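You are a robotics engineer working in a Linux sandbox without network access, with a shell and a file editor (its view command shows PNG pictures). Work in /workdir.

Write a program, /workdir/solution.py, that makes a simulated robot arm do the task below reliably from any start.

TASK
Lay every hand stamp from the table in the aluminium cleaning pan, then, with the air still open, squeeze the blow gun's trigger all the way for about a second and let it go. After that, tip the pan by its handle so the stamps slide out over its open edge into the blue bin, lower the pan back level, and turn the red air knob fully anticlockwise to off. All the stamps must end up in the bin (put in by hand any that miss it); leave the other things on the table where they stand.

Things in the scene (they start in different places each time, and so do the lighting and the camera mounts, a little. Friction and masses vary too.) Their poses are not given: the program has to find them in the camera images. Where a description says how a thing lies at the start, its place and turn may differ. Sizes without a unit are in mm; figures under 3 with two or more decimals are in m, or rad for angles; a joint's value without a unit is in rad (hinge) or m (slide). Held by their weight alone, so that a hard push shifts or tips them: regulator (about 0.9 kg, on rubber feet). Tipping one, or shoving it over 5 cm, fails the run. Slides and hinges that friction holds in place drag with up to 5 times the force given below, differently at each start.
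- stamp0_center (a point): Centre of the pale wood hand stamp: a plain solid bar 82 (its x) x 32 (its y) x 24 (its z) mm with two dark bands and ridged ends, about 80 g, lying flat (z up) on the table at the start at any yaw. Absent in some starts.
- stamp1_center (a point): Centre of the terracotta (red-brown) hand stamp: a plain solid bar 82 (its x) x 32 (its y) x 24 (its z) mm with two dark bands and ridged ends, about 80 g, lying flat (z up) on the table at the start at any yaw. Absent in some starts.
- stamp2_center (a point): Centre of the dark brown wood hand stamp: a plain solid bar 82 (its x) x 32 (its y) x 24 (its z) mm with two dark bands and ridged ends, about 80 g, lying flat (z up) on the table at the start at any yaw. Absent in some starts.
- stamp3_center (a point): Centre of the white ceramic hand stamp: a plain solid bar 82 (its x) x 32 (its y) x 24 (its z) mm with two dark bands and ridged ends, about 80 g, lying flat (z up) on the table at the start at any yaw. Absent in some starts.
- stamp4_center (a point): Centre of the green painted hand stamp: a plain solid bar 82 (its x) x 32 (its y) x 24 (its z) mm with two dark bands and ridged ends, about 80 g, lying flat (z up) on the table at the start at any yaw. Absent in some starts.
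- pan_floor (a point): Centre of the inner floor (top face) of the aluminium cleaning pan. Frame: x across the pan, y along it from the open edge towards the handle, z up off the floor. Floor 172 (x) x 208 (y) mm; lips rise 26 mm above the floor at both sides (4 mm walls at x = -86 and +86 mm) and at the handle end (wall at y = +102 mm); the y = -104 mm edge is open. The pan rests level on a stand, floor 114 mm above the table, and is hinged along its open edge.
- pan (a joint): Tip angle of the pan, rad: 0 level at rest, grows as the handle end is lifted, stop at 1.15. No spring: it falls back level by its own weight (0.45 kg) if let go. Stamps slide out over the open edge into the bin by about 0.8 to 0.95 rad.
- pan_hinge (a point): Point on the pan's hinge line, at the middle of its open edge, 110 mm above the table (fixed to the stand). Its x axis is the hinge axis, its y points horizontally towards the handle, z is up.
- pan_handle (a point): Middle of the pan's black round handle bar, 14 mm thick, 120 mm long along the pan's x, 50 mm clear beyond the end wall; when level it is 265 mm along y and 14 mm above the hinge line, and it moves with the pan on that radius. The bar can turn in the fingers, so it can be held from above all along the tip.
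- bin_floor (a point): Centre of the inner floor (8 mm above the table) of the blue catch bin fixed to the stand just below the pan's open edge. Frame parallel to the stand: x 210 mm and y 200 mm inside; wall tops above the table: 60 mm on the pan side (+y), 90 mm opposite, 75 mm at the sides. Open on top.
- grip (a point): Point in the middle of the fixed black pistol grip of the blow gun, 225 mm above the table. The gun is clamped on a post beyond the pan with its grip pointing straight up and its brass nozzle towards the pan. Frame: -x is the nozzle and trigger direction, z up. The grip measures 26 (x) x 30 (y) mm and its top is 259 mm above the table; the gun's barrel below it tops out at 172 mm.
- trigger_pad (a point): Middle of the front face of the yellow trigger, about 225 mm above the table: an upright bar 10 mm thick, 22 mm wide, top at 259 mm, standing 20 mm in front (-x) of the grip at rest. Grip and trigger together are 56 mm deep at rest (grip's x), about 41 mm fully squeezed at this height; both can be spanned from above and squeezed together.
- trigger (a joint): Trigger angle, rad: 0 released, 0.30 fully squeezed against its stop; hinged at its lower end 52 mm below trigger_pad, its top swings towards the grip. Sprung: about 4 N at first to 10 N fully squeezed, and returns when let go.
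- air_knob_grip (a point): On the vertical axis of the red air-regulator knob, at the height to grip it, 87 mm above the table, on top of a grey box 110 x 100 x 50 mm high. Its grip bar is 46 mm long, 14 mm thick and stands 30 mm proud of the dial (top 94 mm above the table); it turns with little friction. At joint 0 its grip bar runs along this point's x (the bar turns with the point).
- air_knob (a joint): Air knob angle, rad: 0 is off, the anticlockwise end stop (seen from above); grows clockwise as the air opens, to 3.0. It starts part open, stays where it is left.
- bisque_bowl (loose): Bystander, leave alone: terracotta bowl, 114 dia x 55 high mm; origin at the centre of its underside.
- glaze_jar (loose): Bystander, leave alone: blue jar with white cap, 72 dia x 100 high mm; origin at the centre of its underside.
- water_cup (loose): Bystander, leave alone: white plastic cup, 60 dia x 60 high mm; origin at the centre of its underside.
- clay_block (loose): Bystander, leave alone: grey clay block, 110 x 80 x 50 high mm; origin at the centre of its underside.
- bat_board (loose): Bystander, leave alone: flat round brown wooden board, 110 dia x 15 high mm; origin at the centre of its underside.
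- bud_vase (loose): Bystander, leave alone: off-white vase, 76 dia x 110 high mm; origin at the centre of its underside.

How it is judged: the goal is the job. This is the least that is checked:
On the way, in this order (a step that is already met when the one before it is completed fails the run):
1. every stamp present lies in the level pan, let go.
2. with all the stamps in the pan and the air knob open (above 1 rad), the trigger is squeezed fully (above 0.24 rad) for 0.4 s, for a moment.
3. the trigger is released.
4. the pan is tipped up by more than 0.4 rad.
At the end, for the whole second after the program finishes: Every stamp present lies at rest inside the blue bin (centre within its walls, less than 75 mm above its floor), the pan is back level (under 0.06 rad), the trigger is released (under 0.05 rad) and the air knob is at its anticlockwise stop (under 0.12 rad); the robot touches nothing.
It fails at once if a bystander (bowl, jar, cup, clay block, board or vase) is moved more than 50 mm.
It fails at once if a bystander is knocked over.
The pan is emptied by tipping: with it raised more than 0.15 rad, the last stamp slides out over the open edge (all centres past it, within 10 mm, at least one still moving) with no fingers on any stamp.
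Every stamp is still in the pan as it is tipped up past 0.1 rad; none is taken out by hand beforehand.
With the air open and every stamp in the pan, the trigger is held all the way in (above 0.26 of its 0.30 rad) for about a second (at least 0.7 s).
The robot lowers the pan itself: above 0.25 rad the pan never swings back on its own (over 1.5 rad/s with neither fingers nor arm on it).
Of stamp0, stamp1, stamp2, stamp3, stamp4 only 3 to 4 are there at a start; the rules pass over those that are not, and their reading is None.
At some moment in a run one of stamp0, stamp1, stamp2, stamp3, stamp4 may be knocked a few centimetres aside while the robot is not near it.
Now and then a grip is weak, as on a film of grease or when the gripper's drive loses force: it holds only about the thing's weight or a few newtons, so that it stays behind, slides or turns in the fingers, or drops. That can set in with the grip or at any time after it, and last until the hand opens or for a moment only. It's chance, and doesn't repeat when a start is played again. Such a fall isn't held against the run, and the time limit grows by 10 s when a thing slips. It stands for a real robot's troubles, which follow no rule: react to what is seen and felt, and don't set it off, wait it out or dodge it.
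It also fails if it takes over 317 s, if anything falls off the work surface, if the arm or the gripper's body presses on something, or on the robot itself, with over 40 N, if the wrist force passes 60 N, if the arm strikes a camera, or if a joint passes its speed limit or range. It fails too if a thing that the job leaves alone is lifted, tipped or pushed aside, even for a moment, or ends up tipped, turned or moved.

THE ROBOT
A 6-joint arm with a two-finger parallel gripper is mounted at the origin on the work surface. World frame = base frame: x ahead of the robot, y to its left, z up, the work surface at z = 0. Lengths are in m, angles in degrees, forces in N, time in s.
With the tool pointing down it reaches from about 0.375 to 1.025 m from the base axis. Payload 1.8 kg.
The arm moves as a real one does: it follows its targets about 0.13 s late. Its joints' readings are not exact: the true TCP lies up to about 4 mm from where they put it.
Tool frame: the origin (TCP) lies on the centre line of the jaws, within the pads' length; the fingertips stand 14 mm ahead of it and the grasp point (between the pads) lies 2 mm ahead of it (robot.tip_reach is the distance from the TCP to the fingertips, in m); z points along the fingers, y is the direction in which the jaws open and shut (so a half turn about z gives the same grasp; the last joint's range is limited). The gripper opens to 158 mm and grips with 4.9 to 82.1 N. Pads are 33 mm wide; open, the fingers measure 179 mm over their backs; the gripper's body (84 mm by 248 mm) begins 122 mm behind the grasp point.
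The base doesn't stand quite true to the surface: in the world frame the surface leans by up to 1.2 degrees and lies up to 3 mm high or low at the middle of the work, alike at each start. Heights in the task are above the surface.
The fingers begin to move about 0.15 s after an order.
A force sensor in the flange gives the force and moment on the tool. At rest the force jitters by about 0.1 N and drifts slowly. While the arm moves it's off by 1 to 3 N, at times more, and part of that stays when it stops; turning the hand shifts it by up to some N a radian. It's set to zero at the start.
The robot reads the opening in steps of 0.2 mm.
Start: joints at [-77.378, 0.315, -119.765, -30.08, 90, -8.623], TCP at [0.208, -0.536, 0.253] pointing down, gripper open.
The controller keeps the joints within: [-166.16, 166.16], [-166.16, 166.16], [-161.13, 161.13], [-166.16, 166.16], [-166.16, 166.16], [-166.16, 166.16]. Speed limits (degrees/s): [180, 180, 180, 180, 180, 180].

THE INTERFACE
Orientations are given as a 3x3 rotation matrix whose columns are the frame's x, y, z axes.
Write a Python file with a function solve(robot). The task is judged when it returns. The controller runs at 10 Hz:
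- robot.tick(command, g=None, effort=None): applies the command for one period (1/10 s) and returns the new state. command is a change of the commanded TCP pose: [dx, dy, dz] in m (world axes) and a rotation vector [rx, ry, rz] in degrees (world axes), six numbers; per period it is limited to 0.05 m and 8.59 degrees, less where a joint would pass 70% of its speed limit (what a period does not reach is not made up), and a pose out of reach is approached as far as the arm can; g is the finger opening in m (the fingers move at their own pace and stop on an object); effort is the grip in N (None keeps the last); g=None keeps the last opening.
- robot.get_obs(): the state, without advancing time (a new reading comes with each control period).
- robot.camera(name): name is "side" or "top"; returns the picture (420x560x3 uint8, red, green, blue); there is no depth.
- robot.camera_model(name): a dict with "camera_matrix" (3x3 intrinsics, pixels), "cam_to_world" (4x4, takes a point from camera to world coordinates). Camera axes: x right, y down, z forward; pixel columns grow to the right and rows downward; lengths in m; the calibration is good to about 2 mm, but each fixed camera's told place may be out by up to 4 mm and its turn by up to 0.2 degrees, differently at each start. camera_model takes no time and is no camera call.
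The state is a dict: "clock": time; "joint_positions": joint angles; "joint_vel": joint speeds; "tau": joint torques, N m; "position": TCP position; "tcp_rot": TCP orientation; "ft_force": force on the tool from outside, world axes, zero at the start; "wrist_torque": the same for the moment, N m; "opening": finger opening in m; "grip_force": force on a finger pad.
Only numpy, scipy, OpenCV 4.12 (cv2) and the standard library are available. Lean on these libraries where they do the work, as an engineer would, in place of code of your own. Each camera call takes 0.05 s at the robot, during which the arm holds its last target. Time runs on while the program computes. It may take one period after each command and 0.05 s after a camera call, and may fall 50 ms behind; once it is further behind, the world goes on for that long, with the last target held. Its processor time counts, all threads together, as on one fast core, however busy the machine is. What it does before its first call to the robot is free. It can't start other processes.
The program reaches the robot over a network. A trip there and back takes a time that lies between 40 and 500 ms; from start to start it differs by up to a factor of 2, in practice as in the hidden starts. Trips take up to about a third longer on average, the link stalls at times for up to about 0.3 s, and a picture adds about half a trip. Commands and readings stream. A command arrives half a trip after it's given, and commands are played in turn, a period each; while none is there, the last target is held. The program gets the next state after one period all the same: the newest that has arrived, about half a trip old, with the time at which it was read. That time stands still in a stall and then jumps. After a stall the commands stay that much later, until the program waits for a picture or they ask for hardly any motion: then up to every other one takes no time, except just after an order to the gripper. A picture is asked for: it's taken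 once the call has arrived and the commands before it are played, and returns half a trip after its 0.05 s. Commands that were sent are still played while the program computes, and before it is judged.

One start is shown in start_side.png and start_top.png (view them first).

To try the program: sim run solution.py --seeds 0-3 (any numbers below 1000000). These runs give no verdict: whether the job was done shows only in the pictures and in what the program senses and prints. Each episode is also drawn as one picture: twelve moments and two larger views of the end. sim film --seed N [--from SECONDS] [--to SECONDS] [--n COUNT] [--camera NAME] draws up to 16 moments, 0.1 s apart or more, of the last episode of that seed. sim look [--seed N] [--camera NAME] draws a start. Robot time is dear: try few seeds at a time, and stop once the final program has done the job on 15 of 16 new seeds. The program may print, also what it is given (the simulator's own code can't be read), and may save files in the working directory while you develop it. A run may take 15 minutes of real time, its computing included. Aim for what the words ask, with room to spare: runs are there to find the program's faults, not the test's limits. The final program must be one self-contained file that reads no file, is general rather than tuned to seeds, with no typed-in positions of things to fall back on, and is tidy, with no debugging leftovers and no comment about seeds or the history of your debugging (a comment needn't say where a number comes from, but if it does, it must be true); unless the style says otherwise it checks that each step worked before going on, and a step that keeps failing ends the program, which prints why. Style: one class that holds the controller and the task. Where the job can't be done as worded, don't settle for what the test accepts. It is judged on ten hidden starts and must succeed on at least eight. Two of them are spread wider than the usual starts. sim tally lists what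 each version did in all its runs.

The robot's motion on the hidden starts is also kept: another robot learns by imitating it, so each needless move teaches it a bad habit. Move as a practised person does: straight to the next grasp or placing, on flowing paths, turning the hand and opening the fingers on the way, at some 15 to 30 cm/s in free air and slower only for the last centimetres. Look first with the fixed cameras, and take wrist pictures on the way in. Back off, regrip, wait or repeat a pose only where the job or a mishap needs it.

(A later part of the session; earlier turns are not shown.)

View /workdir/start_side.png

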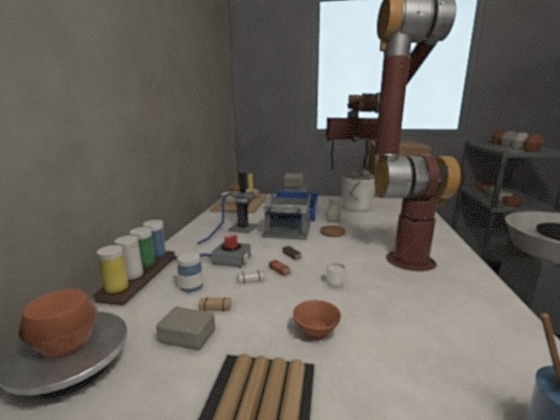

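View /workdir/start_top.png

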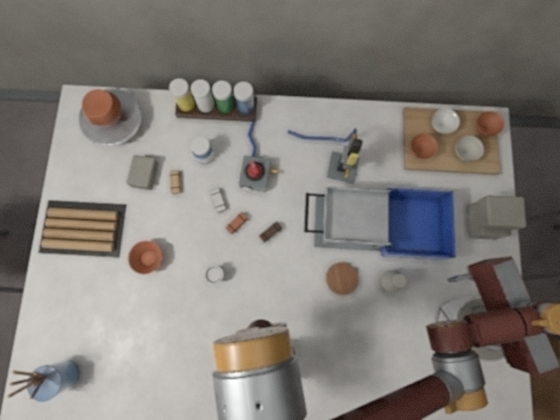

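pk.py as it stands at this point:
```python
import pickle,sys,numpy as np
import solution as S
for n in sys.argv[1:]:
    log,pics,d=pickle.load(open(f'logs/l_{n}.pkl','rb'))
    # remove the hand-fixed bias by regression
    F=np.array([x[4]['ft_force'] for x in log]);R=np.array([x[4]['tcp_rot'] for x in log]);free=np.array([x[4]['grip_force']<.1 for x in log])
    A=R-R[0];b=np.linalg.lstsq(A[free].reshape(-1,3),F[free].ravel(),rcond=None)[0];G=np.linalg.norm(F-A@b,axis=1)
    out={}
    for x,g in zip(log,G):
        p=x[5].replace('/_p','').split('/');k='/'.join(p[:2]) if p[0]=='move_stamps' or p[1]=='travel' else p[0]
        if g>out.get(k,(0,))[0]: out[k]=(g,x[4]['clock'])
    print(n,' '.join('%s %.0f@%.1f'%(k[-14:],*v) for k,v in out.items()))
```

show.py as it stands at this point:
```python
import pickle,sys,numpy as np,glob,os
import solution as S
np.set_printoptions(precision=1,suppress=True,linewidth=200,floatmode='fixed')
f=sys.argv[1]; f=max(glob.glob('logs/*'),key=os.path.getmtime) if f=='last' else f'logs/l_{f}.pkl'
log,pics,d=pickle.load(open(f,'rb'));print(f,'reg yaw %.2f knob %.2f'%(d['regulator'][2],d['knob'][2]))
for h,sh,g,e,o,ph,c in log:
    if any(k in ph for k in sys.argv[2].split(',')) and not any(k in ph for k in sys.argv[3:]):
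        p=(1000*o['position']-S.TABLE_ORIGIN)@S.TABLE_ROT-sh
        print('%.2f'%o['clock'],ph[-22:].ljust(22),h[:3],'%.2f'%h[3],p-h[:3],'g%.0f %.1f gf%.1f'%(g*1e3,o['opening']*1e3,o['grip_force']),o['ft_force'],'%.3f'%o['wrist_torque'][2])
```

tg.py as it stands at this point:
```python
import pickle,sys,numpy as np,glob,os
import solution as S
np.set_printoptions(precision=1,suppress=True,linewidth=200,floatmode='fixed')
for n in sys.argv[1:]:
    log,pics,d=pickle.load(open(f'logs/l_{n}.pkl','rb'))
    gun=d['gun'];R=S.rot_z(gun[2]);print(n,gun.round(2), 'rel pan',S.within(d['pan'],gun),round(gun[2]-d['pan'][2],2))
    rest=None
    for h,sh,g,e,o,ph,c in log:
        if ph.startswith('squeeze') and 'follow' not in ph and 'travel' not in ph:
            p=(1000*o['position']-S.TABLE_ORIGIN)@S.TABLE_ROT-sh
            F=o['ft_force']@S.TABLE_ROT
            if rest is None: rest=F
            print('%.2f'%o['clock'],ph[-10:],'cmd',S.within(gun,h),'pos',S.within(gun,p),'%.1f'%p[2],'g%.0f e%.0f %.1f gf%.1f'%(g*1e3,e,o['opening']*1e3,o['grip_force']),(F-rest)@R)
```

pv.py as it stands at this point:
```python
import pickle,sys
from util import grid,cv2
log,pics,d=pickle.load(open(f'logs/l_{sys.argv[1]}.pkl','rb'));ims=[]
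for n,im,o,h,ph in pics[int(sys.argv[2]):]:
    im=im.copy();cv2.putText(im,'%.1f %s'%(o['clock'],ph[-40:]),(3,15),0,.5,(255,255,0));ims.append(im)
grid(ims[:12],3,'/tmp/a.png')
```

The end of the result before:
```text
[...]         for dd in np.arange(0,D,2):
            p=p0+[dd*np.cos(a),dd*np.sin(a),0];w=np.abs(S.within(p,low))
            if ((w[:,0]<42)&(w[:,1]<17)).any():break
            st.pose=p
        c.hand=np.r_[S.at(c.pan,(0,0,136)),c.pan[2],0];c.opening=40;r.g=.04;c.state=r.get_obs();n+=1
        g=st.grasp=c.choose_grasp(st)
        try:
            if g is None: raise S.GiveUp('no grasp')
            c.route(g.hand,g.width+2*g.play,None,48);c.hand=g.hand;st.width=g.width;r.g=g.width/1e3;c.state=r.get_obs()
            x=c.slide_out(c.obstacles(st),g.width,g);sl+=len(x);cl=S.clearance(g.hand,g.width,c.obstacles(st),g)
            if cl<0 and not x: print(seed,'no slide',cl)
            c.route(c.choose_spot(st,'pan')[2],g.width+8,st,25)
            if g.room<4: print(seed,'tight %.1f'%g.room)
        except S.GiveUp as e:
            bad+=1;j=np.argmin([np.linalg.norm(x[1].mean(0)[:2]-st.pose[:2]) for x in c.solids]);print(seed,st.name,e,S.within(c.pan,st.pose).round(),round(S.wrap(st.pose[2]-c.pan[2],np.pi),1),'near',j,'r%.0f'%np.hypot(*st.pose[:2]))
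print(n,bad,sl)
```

```bash
cd /workdir && sim run trial.py --seeds 9,14 | tee /tmp/r; for l in $(grep -oP 'l_\K\d+' /tmp/r); do python3 pk.py $l; python3 show.py $l shut_air travel >/tmp/o; head -1 /tmp/o; tail -n 22 /tmp/o | head -16| cut -c1-130; python3 tg.py $l | awk 'NR%2==0' | cut -c1-110; done
```

```text
seed 9: ran (43.1 s, 0.88 s of it while the program computed)
  peaks (forces smoothed over 0.04 s; joint_speed as a share of its limit): {'wrist_N': 14.56, 'joint_speed': 0.55}
  printed:
    /workdir/logs/l_1715471.pkl
    
    t0.3 pick dark wood [457.   50.9   2.8] turn 3.1 off [0 0] h 22 tilt -0.2 play 15 room 12.5; like 0.90; w 32.0
    t8.1 pick pale wood [504.2 199.4   2.1] turn 3.1 off [0 0] h 21 tilt 0.0 play 15 room 33.3; like 0.96; w 32.0
    t14.0 pick terracotta [374.2 251.8   1.7] turn 3.1 off [10  0] h 21 tilt 0.0 play 15 room 12.0; like 0.97; w 32.0done
    shifts [[-7.2, -0.9], [-5.6, -3.4], [-3.3, -4.1], [-3.8, -5.2]]
seed 14: ran (56.32 s, 1.13 s of it while the program computed)
  peaks (forces smoothed over 0.04 s; joint_speed as a share of its limit): {'wrist_N': 26.49, 'joint_speed': 0.49}
  printed:
    /workdir/logs/l_1419673.pkl
    
    t0.3 pick pale wood [4.569e+02 1.762e+02 4.000e-01] turn 0.0 off [0 0] h 21 tilt 0.0 play 15 room 18.6; like 0.96; w 32.0
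    t8.6 pick white [381.1 249.2   2.5] turn 3.1 off [0 0] h 21 tilt 0.0 play 15 room 48.0; like 0.97; w 32.0
    t15.7 pick green [329.7 385.    1.9] turn 3.1 off [0 0] h 21 tilt 0.0 play 15 room 56.1; like 0.99; w 32.3
    t24.2 pick terracotta [530.3 408.2   2. ] turn 3.1 off [0 0] h 21 tilt 0.0 play 15 room 21.9; like 0.99; w 32.3done
    shifts [[3.6, -4.9], [1.6, -7.0], [1.8, -7.4], [-0.8, -6.3], [-0.9, -3.4]]
seed 9 drawn, picture: /workdir/pics/film_48_9.png
seed 14 drawn, picture: /workdir/pics/film_48_14.png
2 run
1715471 ve_stamps/pick 3@1.1 ove_stamps/lay 5@11.7 trigger/travel 3@21.4 queeze_trigger 9@23.6 tip_pan/travel 3@26.5 tip_pan 16@29.0 hut_air/travel 4@36.6 shut_air 11@38.6
logs/l_1715471.pkl reg yaw -0.29 knob 0.87
38.97 hut_air/turn_knob/step [640.5 161.0  85.5] -0.52 [ 1.2 -0.9  1.5] g8 14.1 gf6.0 [-4.0 -2.5  8.7] -0.106
39.07 hut_air/turn_knob/step [640.5 161.0  85.5] -0.45 [ 1.3 -0.9  1.6] g8 14.1 gf6.0 [-4.1 -1.4  8.9] -0.109
39.16 hut_air/turn_knob/step [640.5 161.0  85.5] -0.40 [ 1.3 -0.8  1.6] g8 14.1 gf6.0 [-3.1 -1.0  7.5] -0.115
39.27 hut_air/turn_knob/step [640.5 161.0  85.5] -0.37 [ 1.4 -0.8  1.6] g8 14.1 gf6.0 [-3.8 -0.5  7.4] -0.104
39.37 hut_air/turn_knob/step [640.5 161.0  85.5] -0.34 [ 1.3 -0.8  1.6] g8 14.1 gf6.0 [-3.7 -0.5  7.6] -0.107
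39.47 hut_air/turn_knob/step [640.5 161.0  85.5] -0.31 [ 1.4 -0.8  1.6] g8 14.1 gf6.0 [-4.0  0.1  8.0] -0.119
39.57 hut_air/turn_knob/step [640.5 161.0  85.5] -0.28 [ 1.4 -0.8  1.6] g8 14.1 gf6.0 [-3.3  0.1  7.1] -0.120
39.67 hut_air/turn_knob/step [640.5 161.0  85.5] -0.25 [ 1.4 -0.7  1.6] g8 14.1 gf6.0 [-3.7 -0.1  7.4] -0.120
39.75 hut_air/turn_knob/step [640.5 161.0  85.5] -0.22 [ 1.3 -0.7  1.6] g8 14.1 gf6.0 [-3.9  0.8  6.9] -0.118
39.86 hut_air/turn_knob/step [640.5 161.0  85.5] -0.19 [ 1.4 -0.7  1.6] g8 14.1 gf6.0 [-3.8  0.5  7.2] -0.119
39.96 hut_air/turn_knob/step [640.5 161.0  85.5] -0.16 [ 1.3 -0.7  1.5] g8 14.8 gf6.2 [-4.1  0.8  7.3] -0.255
40.07 /open_to/wait_for/step [640.5 161.0  85.5] -0.16 [ 1.3 -0.7  1.5] g40 15.5 gf6.4 [-3.8  1.1  6.6] -0.285
40.15 /open_to/wait_for/step [640.5 161.0  85.5] -0.16 [ 1.2 -0.7  1.4] g40 16.3 gf6.5 [-4.4  0.6  7.6] -0.292
40.27 /open_to/wait_for/step [640.5 161.0  85.5] -0.16 [ 1.1 -0.7  1.3] g40 17.2 gf6.7 [-3.4  1.1  6.2] -0.298
40.33 /open_to/wait_for/step [640.5 161.0  85.5] -0.16 [ 1.0 -0.5  1.2] g40 18.6 gf0.1 [-1.3  0.3  0.5] 0.012
40.47 /open_to/wait_for/step [640.5 161.0  85.5] -0.16 [-0.8  0.8 -0.9] g40 37.8 gf0.0 [-1.0  2.4 -0.4] -0.012
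23.06 igger/step cmd [-8.0 -0.0] pos [-9.9 -3.1] 242.1 g70 e18 96.1 gf0.0 [0.0 0.0 0.0]
23.27 igger/step cmd [-8.0 -0.0] pos [-9.0 -0.6] 231.7 g50 e18 96.1 gf0.0 [ 0.5  0.7 -0.9]
23.47 igger/step cmd [-8.0 -0.0] pos [-8.9 -0.7] 232.1 g30 e18 63.1 gf3.0 [-6.4  3.3  4.1]
23.67 igger/step cmd [-8.0 -0.0] pos [-8.2 -1.0] 231.7 g30 e18 42.3 gf10.4 [ 1.6 -0.9  0.9]
23.87 igger/step cmd [-8.0 -0.0] pos [-7.8 -0.9] 231.6 g30 e18 41.3 gf17.0 [ 3.4 -2.5 -4.6]
24.07 igger/step cmd [-8.0 -0.0] pos [-7.7 -0.9] 231.7 g30 e18 41.3 gf17.0 [ 3.1 -2.6 -3.9]
24.26 igger/step cmd [-8.0 -0.0] pos [-7.7 -0.9] 231.6 g30 e18 41.3 gf17.0 [ 3.1 -2.9 -4.0]
24.46 igger/step cmd [-8.0 -0.0] pos [-7.7 -0.9] 231.6 g30 e18 41.3 gf17.1 [ 3.1 -2.9 -4.0]
24.67 t_for/step cmd [-8.0 -0.0] pos [-7.8 -1.0] 231.7 g88 e18 41.3 gf16.9 [ 3.2 -3.9 -4.3]
24.87 t_for/step cmd [-8.0 -0.0] pos [-7.7 -0.9] 231.7 g88 e18 41.3 gf16.9 [ 3.1 -3.8 -4.4]
25.06 t_for/step cmd [-8.0 -0.0] pos [-6.8  1.3] 231.8 g88 e18 81.0 gf0.0 [-0.0  1.5 -1.2]
1419673 ve_stamps/pick 5@16.4 ove_stamps/lay 6@32.6 trigger/travel 3@33.4 queeze_trigger 25@36.0 tip_pan/travel 3@38.7 tip_pan 15@41.7 hut_air/travel 2@49.6 shut_air 9@52.9
logs/l_1419673.pkl reg yaw -0.28 knob 0.82
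51.88 hut_air/turn_knob/step [561.7  41.0  84.7] -0.56 [ 2.6 -0.9  2.3] g8 14.1 gf6.0 [-0.2  0.0  6.6] -0.093
51.98 hut_air/turn_knob/step [561.7  41.0  84.7] -0.47 [ 2.7 -0.8  2.2] g8 14.1 gf6.0 [-0.5 -1.1  6.8] -0.100
52.08 hut_air/turn_knob/step [561.7  41.0  84.7] -0.42 [ 2.8 -0.7  2.2] g8 14.1 gf6.0 [-0.3 -2.2  6.1] -0.101
52.18 hut_air/turn_knob/step [561.7  41.0  84.7] -0.38 [ 2.9 -0.5  2.2] g8 14.1 gf6.0 [ 0.5 -0.8  5.1] -0.088
52.29 hut_air/turn_knob/step [561.7  41.0  84.6] -0.35 [ 3.0 -0.4  2.5] g8 14.1 gf6.0 [ 2.0 -1.4  5.8] -0.107
52.39 hut_air/turn_knob/step [561.7  41.0  84.4] -0.32 [ 3.0 -0.3  2.6] g8 14.1 gf6.0 [ 2.5 -0.5  4.7] -0.095
52.49 hut_air/turn_knob/step [561.7  41.0  84.3] -0.29 [ 3.1 -0.3  2.7] g8 14.1 gf6.0 [ 1.7 -1.1  5.2] -0.094
52.58 hut_air/turn_knob/step [561.7  41.0  84.1] -0.26 [ 3.1 -0.2  2.9] g8 14.1 gf6.0 [ 1.1 -0.7  6.1] -0.107
52.68 hut_air/turn_knob/step [561.7  41.0  84.1] -0.23 [ 3.2 -0.2  2.9] g8 14.1 gf6.1 [ 0.5 -0.4  7.1] -0.092
52.79 hut_air/turn_knob/step [561.7  41.0  84.1] -0.20 [ 3.2 -0.1  2.8] g8 14.1 gf6.0 [-0.3 -0.5  8.4] -0.158
52.88 hut_air/turn_knob/step [561.7  41.0  84.1] -0.17 [ 3.2 -0.1  2.7] g8 14.8 gf6.2 [-1.3 -1.3  8.8] -0.255
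52.99 /open_to/wait_for/step [561.7  41.0  84.1] -0.17 [ 3.2 -0.1  2.6] g40 15.5 gf6.4 [0.1 0.1 7.8] -0.296
53.08 /open_to/wait_for/step [561.7  41.0  84.1] -0.17 [ 3.1 -0.1  2.5] g40 16.5 gf6.6 [-0.3 -0.1  7.2] -0.308
53.19 /open_to/wait_for/step [561.7  41.0  84.1] -0.17 [ 3.1 -0.1  2.5] g40 17.2 gf6.8 [ 0.7 -0.5  6.6] -0.317
53.29 /open_to/wait_for/step [561.7  41.0  84.1] -0.17 [1.5 0.6 0.9] g40 25.6 gf0.0 [0.2 0.2 0.6] -0.011
53.38 /open_to/wait_for/step [561.7  41.0  84.1] -0.17 [-0.3  0.6 -0.7] g40 37.5 gf0.0 [ 0.2 -0.1 -0.8] -0.006
35.39 igger/step cmd [-8.0 -0.0] pos [-9.3 -2.4] 237.6 g70 e18 96.1 gf0.0 [0.0 0.0 0.0]
35.59 igger/step cmd [-8.0 -0.0] pos [-8.5 -0.6] 231.7 g50 e18 85.8 gf0.0 [ 0.3 -0.3 -0.4]
35.78 igger/step cmd [-8.0 -0.0] pos [-9.0 -0.6] 231.9 g30 e18 54.7 gf3.0 [-6.6  3.8  4.3]
35.98 igger/step cmd [-8.0 -0.0] pos [-4.6 -0.4] 231.9 g30 e18 44.2 gf17.8 [ 19.3 -10.3 -12.5]
36.19 igger/step cmd [-6.9 -0.0] pos [-4.7 -0.4] 231.9 g30 e18 44.2 gf17.6 [ 17.1  -9.1 -12.1]
36.39 igger/step cmd [-5.8 -0.0] pos [-4.4 -0.4] 231.9 g30 e18 43.7 gf17.3 [16.0 -8.9 -9.5]
36.58 igger/step cmd [-4.9 -0.0] pos [-4.0 -0.4] 231.8 g30 e18 42.8 gf16.8 [13.6 -8.5 -5.7]
36.79 igger/step cmd [-4.2 -0.0] pos [-3.3 -0.4] 231.8 g30 e18 41.8 gf16.4 [10.9 -7.3 -4.6]
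36.99 igger/step cmd [-3.7 -0.0] pos [-3.3 -0.5] 231.8 g30 e18 41.6 gf16.2 [ 5.5 -3.9 -0.6]
37.19 igger/step cmd [-3.7 -0.0] pos [-3.2 -0.4] 231.8 g30 e18 41.6 gf16.0 [ 1.5 -1.5  1.7]
37.38 t_for/step cmd [-3.7 -0.0] pos [-3.2 -0.5] 231.8 g88 e18 41.6 gf16.0 [ 0.8 -2.1  2.2]
37.59 t_for/step cmd [-3.7 -0.0] pos [-3.2 -0.4] 231.9 g88 e18 41.6 gf16.0 [ 2.1 -2.9  0.9]
37.79 t_for/step cmd [-3.7 -0.0] pos [-5.0  1.6] 229.2 g88 e18 83.2 gf0.0 [-0.6  0.6 -1.4]
```

```bash
cd /workdir && sim run solution.py --seeds 100-103
```

```text
seed 100: ran (49.47 s, 1.02 s of it while the program computed)
  peaks (forces smoothed over 0.04 s; joint_speed as a share of its limit): {'wrist_N': 19.28, 'joint_speed': 0.47}
  printed:
    mishap with the green stamp: looking again
    done
seed 101: ran (50.93 s, 1.07 s of it while the program computed)
  peaks (forces smoothed over 0.04 s; joint_speed as a share of its limit): {'wrist_N': 22.1, 'joint_speed': 0.5}
  printed:
    done
seed 102: ran (44.08 s, 1.18 s of it while the program computed)
  peaks (forces smoothed over 0.04 s; joint_speed as a share of its limit): {'wrist_N': 17.31, 'joint_speed': 0.49}
  printed:
    done
seed 103: ran (43.38 s, 0.88 s of it while the program computed)
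  peaks (forces smoothed over 0.04 s; joint_speed as a share of its limit): {'wrist_N': 13.26, 'joint_speed': 0.6}
  printed:
    done
seed 100 drawn, picture: /workdir/pics/film_52_100.png
seed 101 drawn, picture: /workdir/pics/film_52_101.png
seed 102 drawn, picture: /workdir/pics/film_52_102.png
seed 103 drawn, picture: /workdir/pics/film_52_103.png
4 run
```

```bash
cd /workdir && cat > ends.py <<'E'
import sys,glob,cv2,numpy as np,os
ims=[]
for s in sys.argv[1:]:
    f=max(glob.glob(f'pics/film_*_{s}.png'),key=os.path.getmtime);im=cv2.imread(f)
    a=cv2.resize(im[740:1040,100:550],None,fx=2,fy=2,interpolation=cv2.INTER_CUBIC);cv2.putText(a,s,(5,25),0,.9,(0,255,255),2);ims.append(a)
while len(ims)%2: ims.append(ims[0]*0)
cv2.imwrite('/tmp/a.png',np.vstack([np.hstack(ims[i:i+2]) for i in range(0,len(ims),2)]))
E
python3 ends.py 100 101 102 103
```

View /tmp/a.png

View /workdir/pics/film_52_100.png

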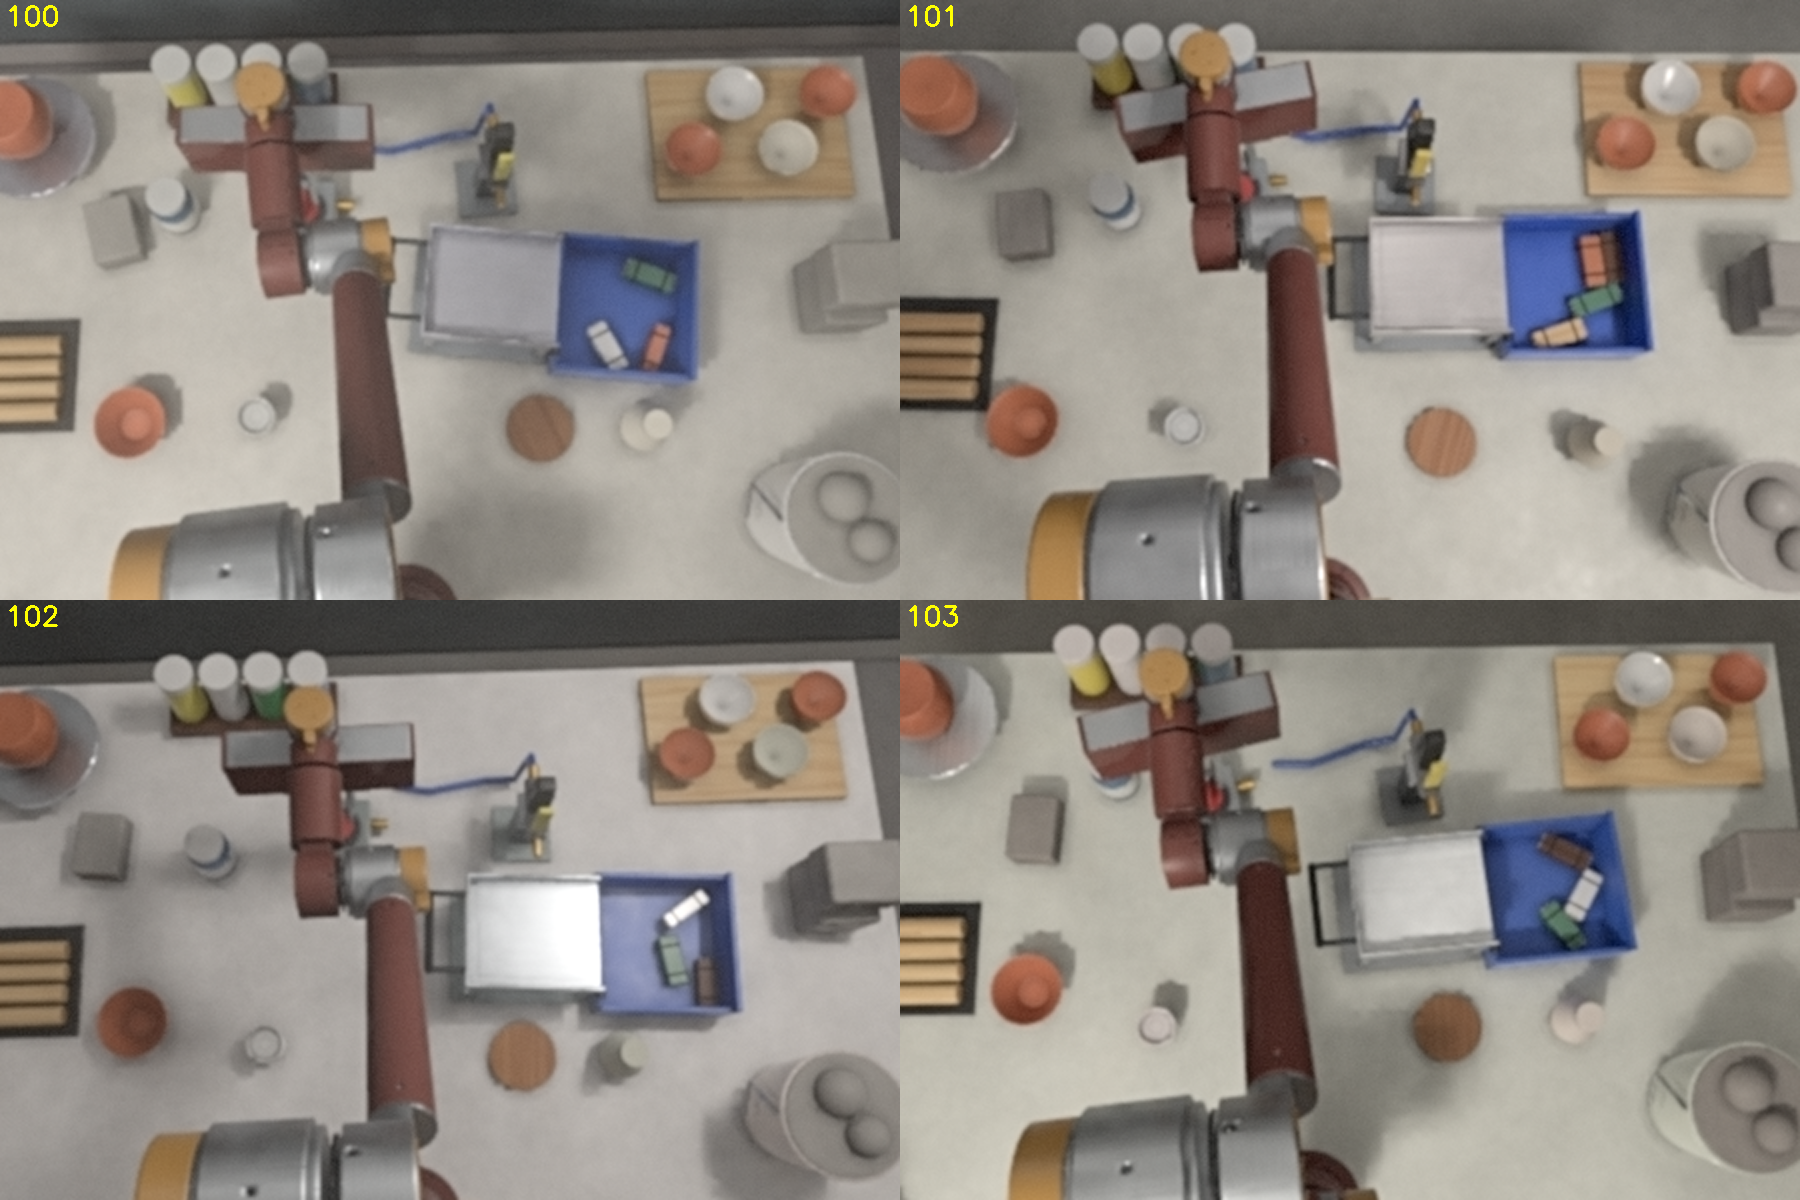

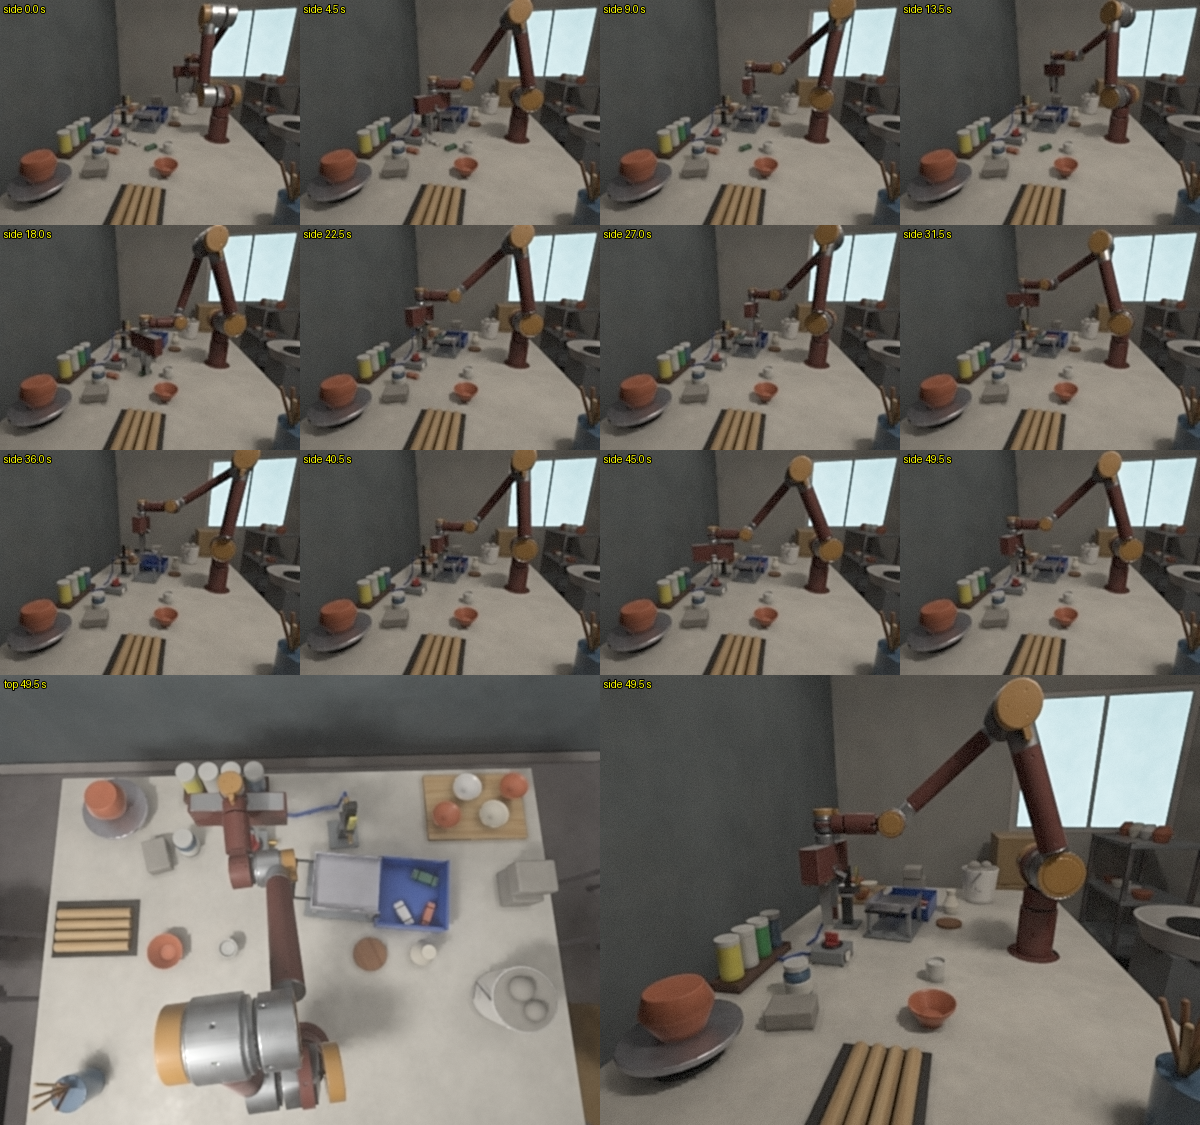

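```bash
cd /workdir && sim run solution.py --seeds 104-107 | grep -v drawn; python3 ends.py 104 105 106 107
```

View /tmp/a.png

```text
seed 104: ran (49.23 s, 1.41 s of it while the program computed)
  peaks (forces smoothed over 0.04 s; joint_speed as a share of its limit): {'wrist_N': 18.73, 'joint_speed': 0.47}
  printed:
    done
seed 105: stopped at 11.06 s: the force at the wrist passed 60 N (11.06 s, 0.47 s of it while the program computed)
  peaks (forces smoothed over 0.04 s; joint_speed as a share of its limit): {'wrist_N': 60.03, 'joint_speed': 0.27}
  printed:
    mishap with the white stamp: looking again
seed 106: ran (66.18 s, 1.38 s of it while the program computed)
  peaks (forces smoothed over 0.04 s; joint_speed as a share of its limit): {'wrist_N': 22.9, 'joint_speed': 0.45}
  printed:
    mishap with the white stamp: looking again
    mishap with the white stamp: looking again
    done
seed 107: ran (66.59 s, 1.32 s of it while the program computed)
  peaks (forces smoothed over 0.04 s; joint_speed as a share of its limit): {'wrist_N': 24.17, 'joint_speed': 0.47}
  printed:
    mishap with the terracotta stamp: looking again
    giving up: the terracotta stamp is lost from sight
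4 run
```

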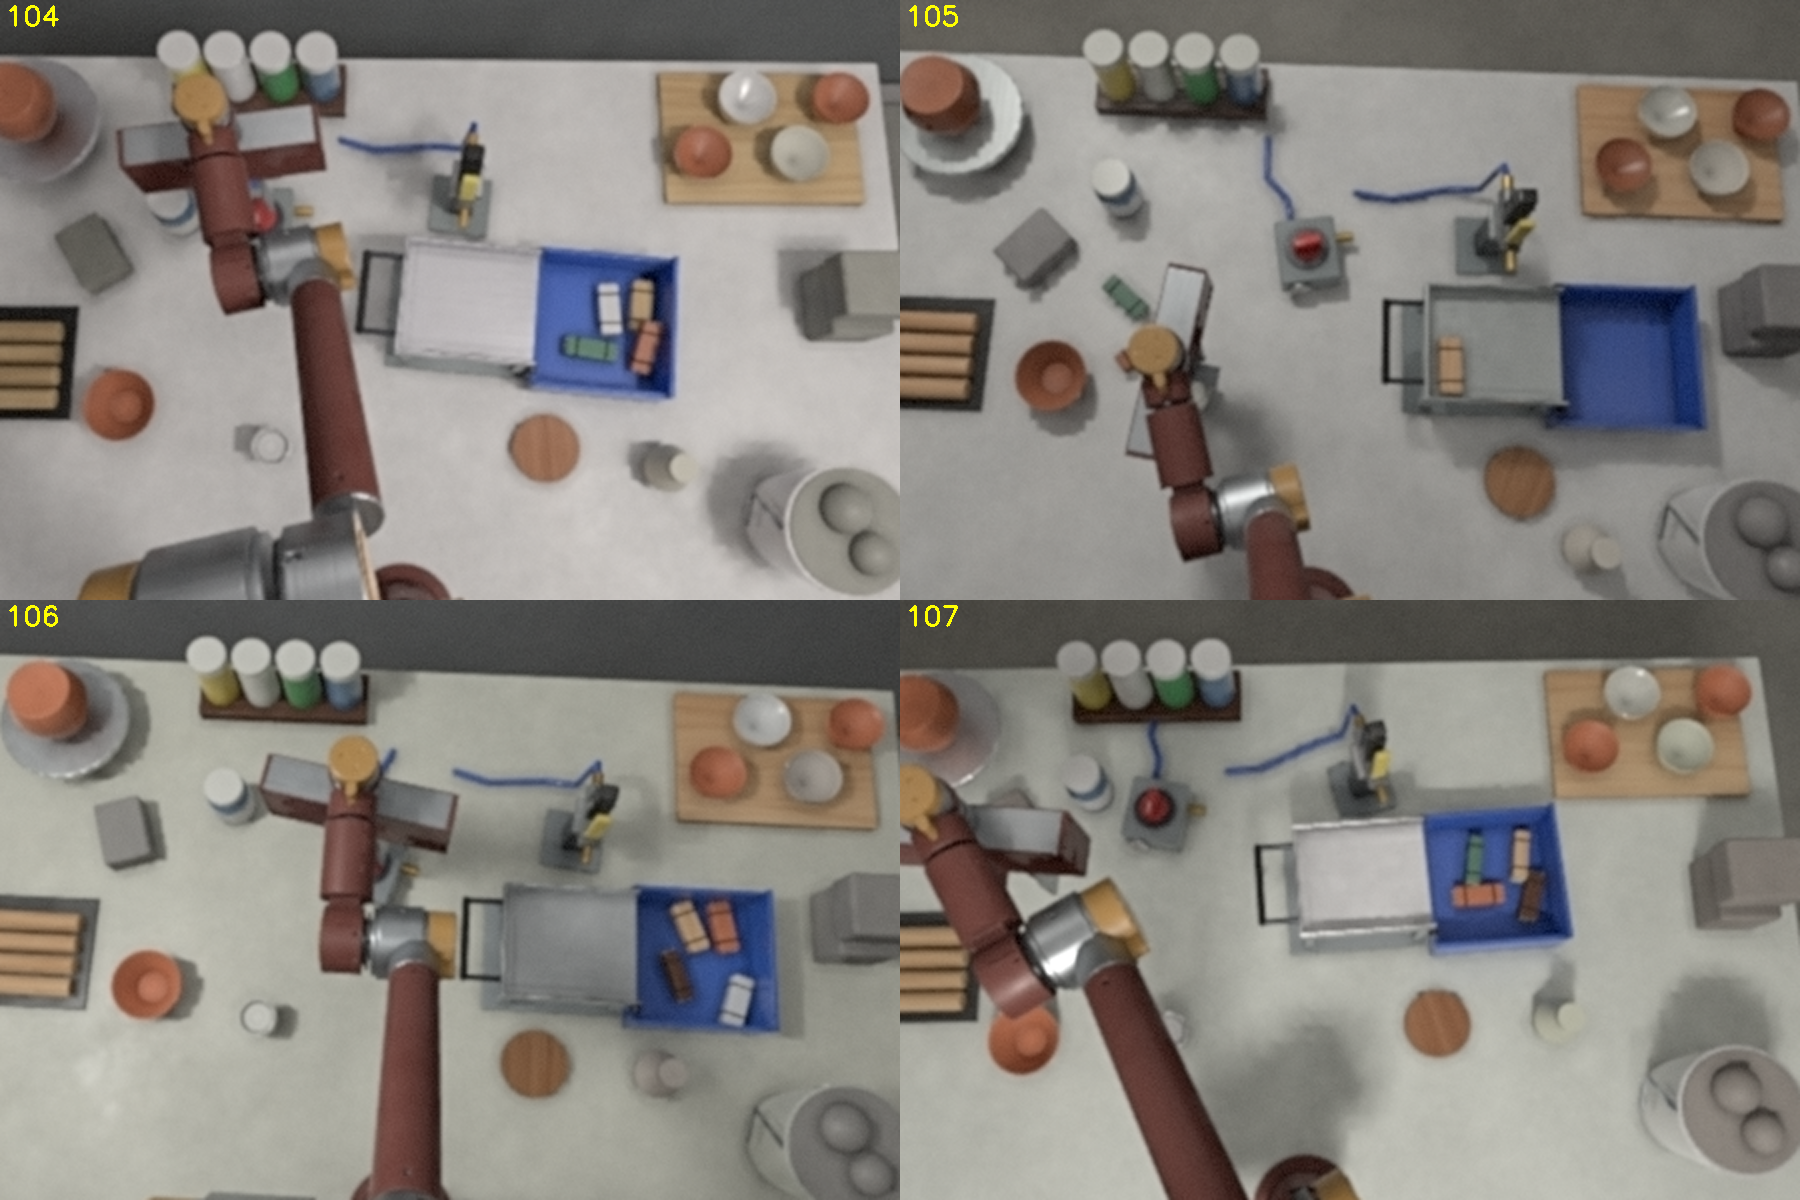

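```bash
cd /workdir && cat cap.py; sim film --seed 105 --from 6.5 --to 11.1 --n 6 --camera top;  sim film --seed 105 --from 10.2 --to 11.1 --n 4 --camera side; sim tally | tail -2
```

```text
import numpy as np, pickle
def solve(robot):
    d={'obs':robot.get_obs()}
    for n in ('top','side'):
        d[n]=[robot.camera(n) for _ in range(2)]; d[n+'_m']=robot.camera_model(n)
    name='/workdir/data/c_%d.pkl'%(int(d['top'][0].sum()))
    pickle.dump(d,open(name,'wb'))
    print(name)
picture: /workdir/pics/part_3_105.png
picture: /workdir/pics/part_4_105.png
version 11, trial.py: 2 runs, on seeds 9,14; peak wrist force 26 N, highest fall 61 mm, largest shift of a thing to be left alone 0 mm
version 12, solution.py as it stands: 8 runs, on seeds 100-107; peak wrist force 60 N, highest fall 70 mm, largest shift of a thing to be left alone 16 mm
```

View /workdir/pics/part_3_105.png

View /workdir/pics/part_4_105.png

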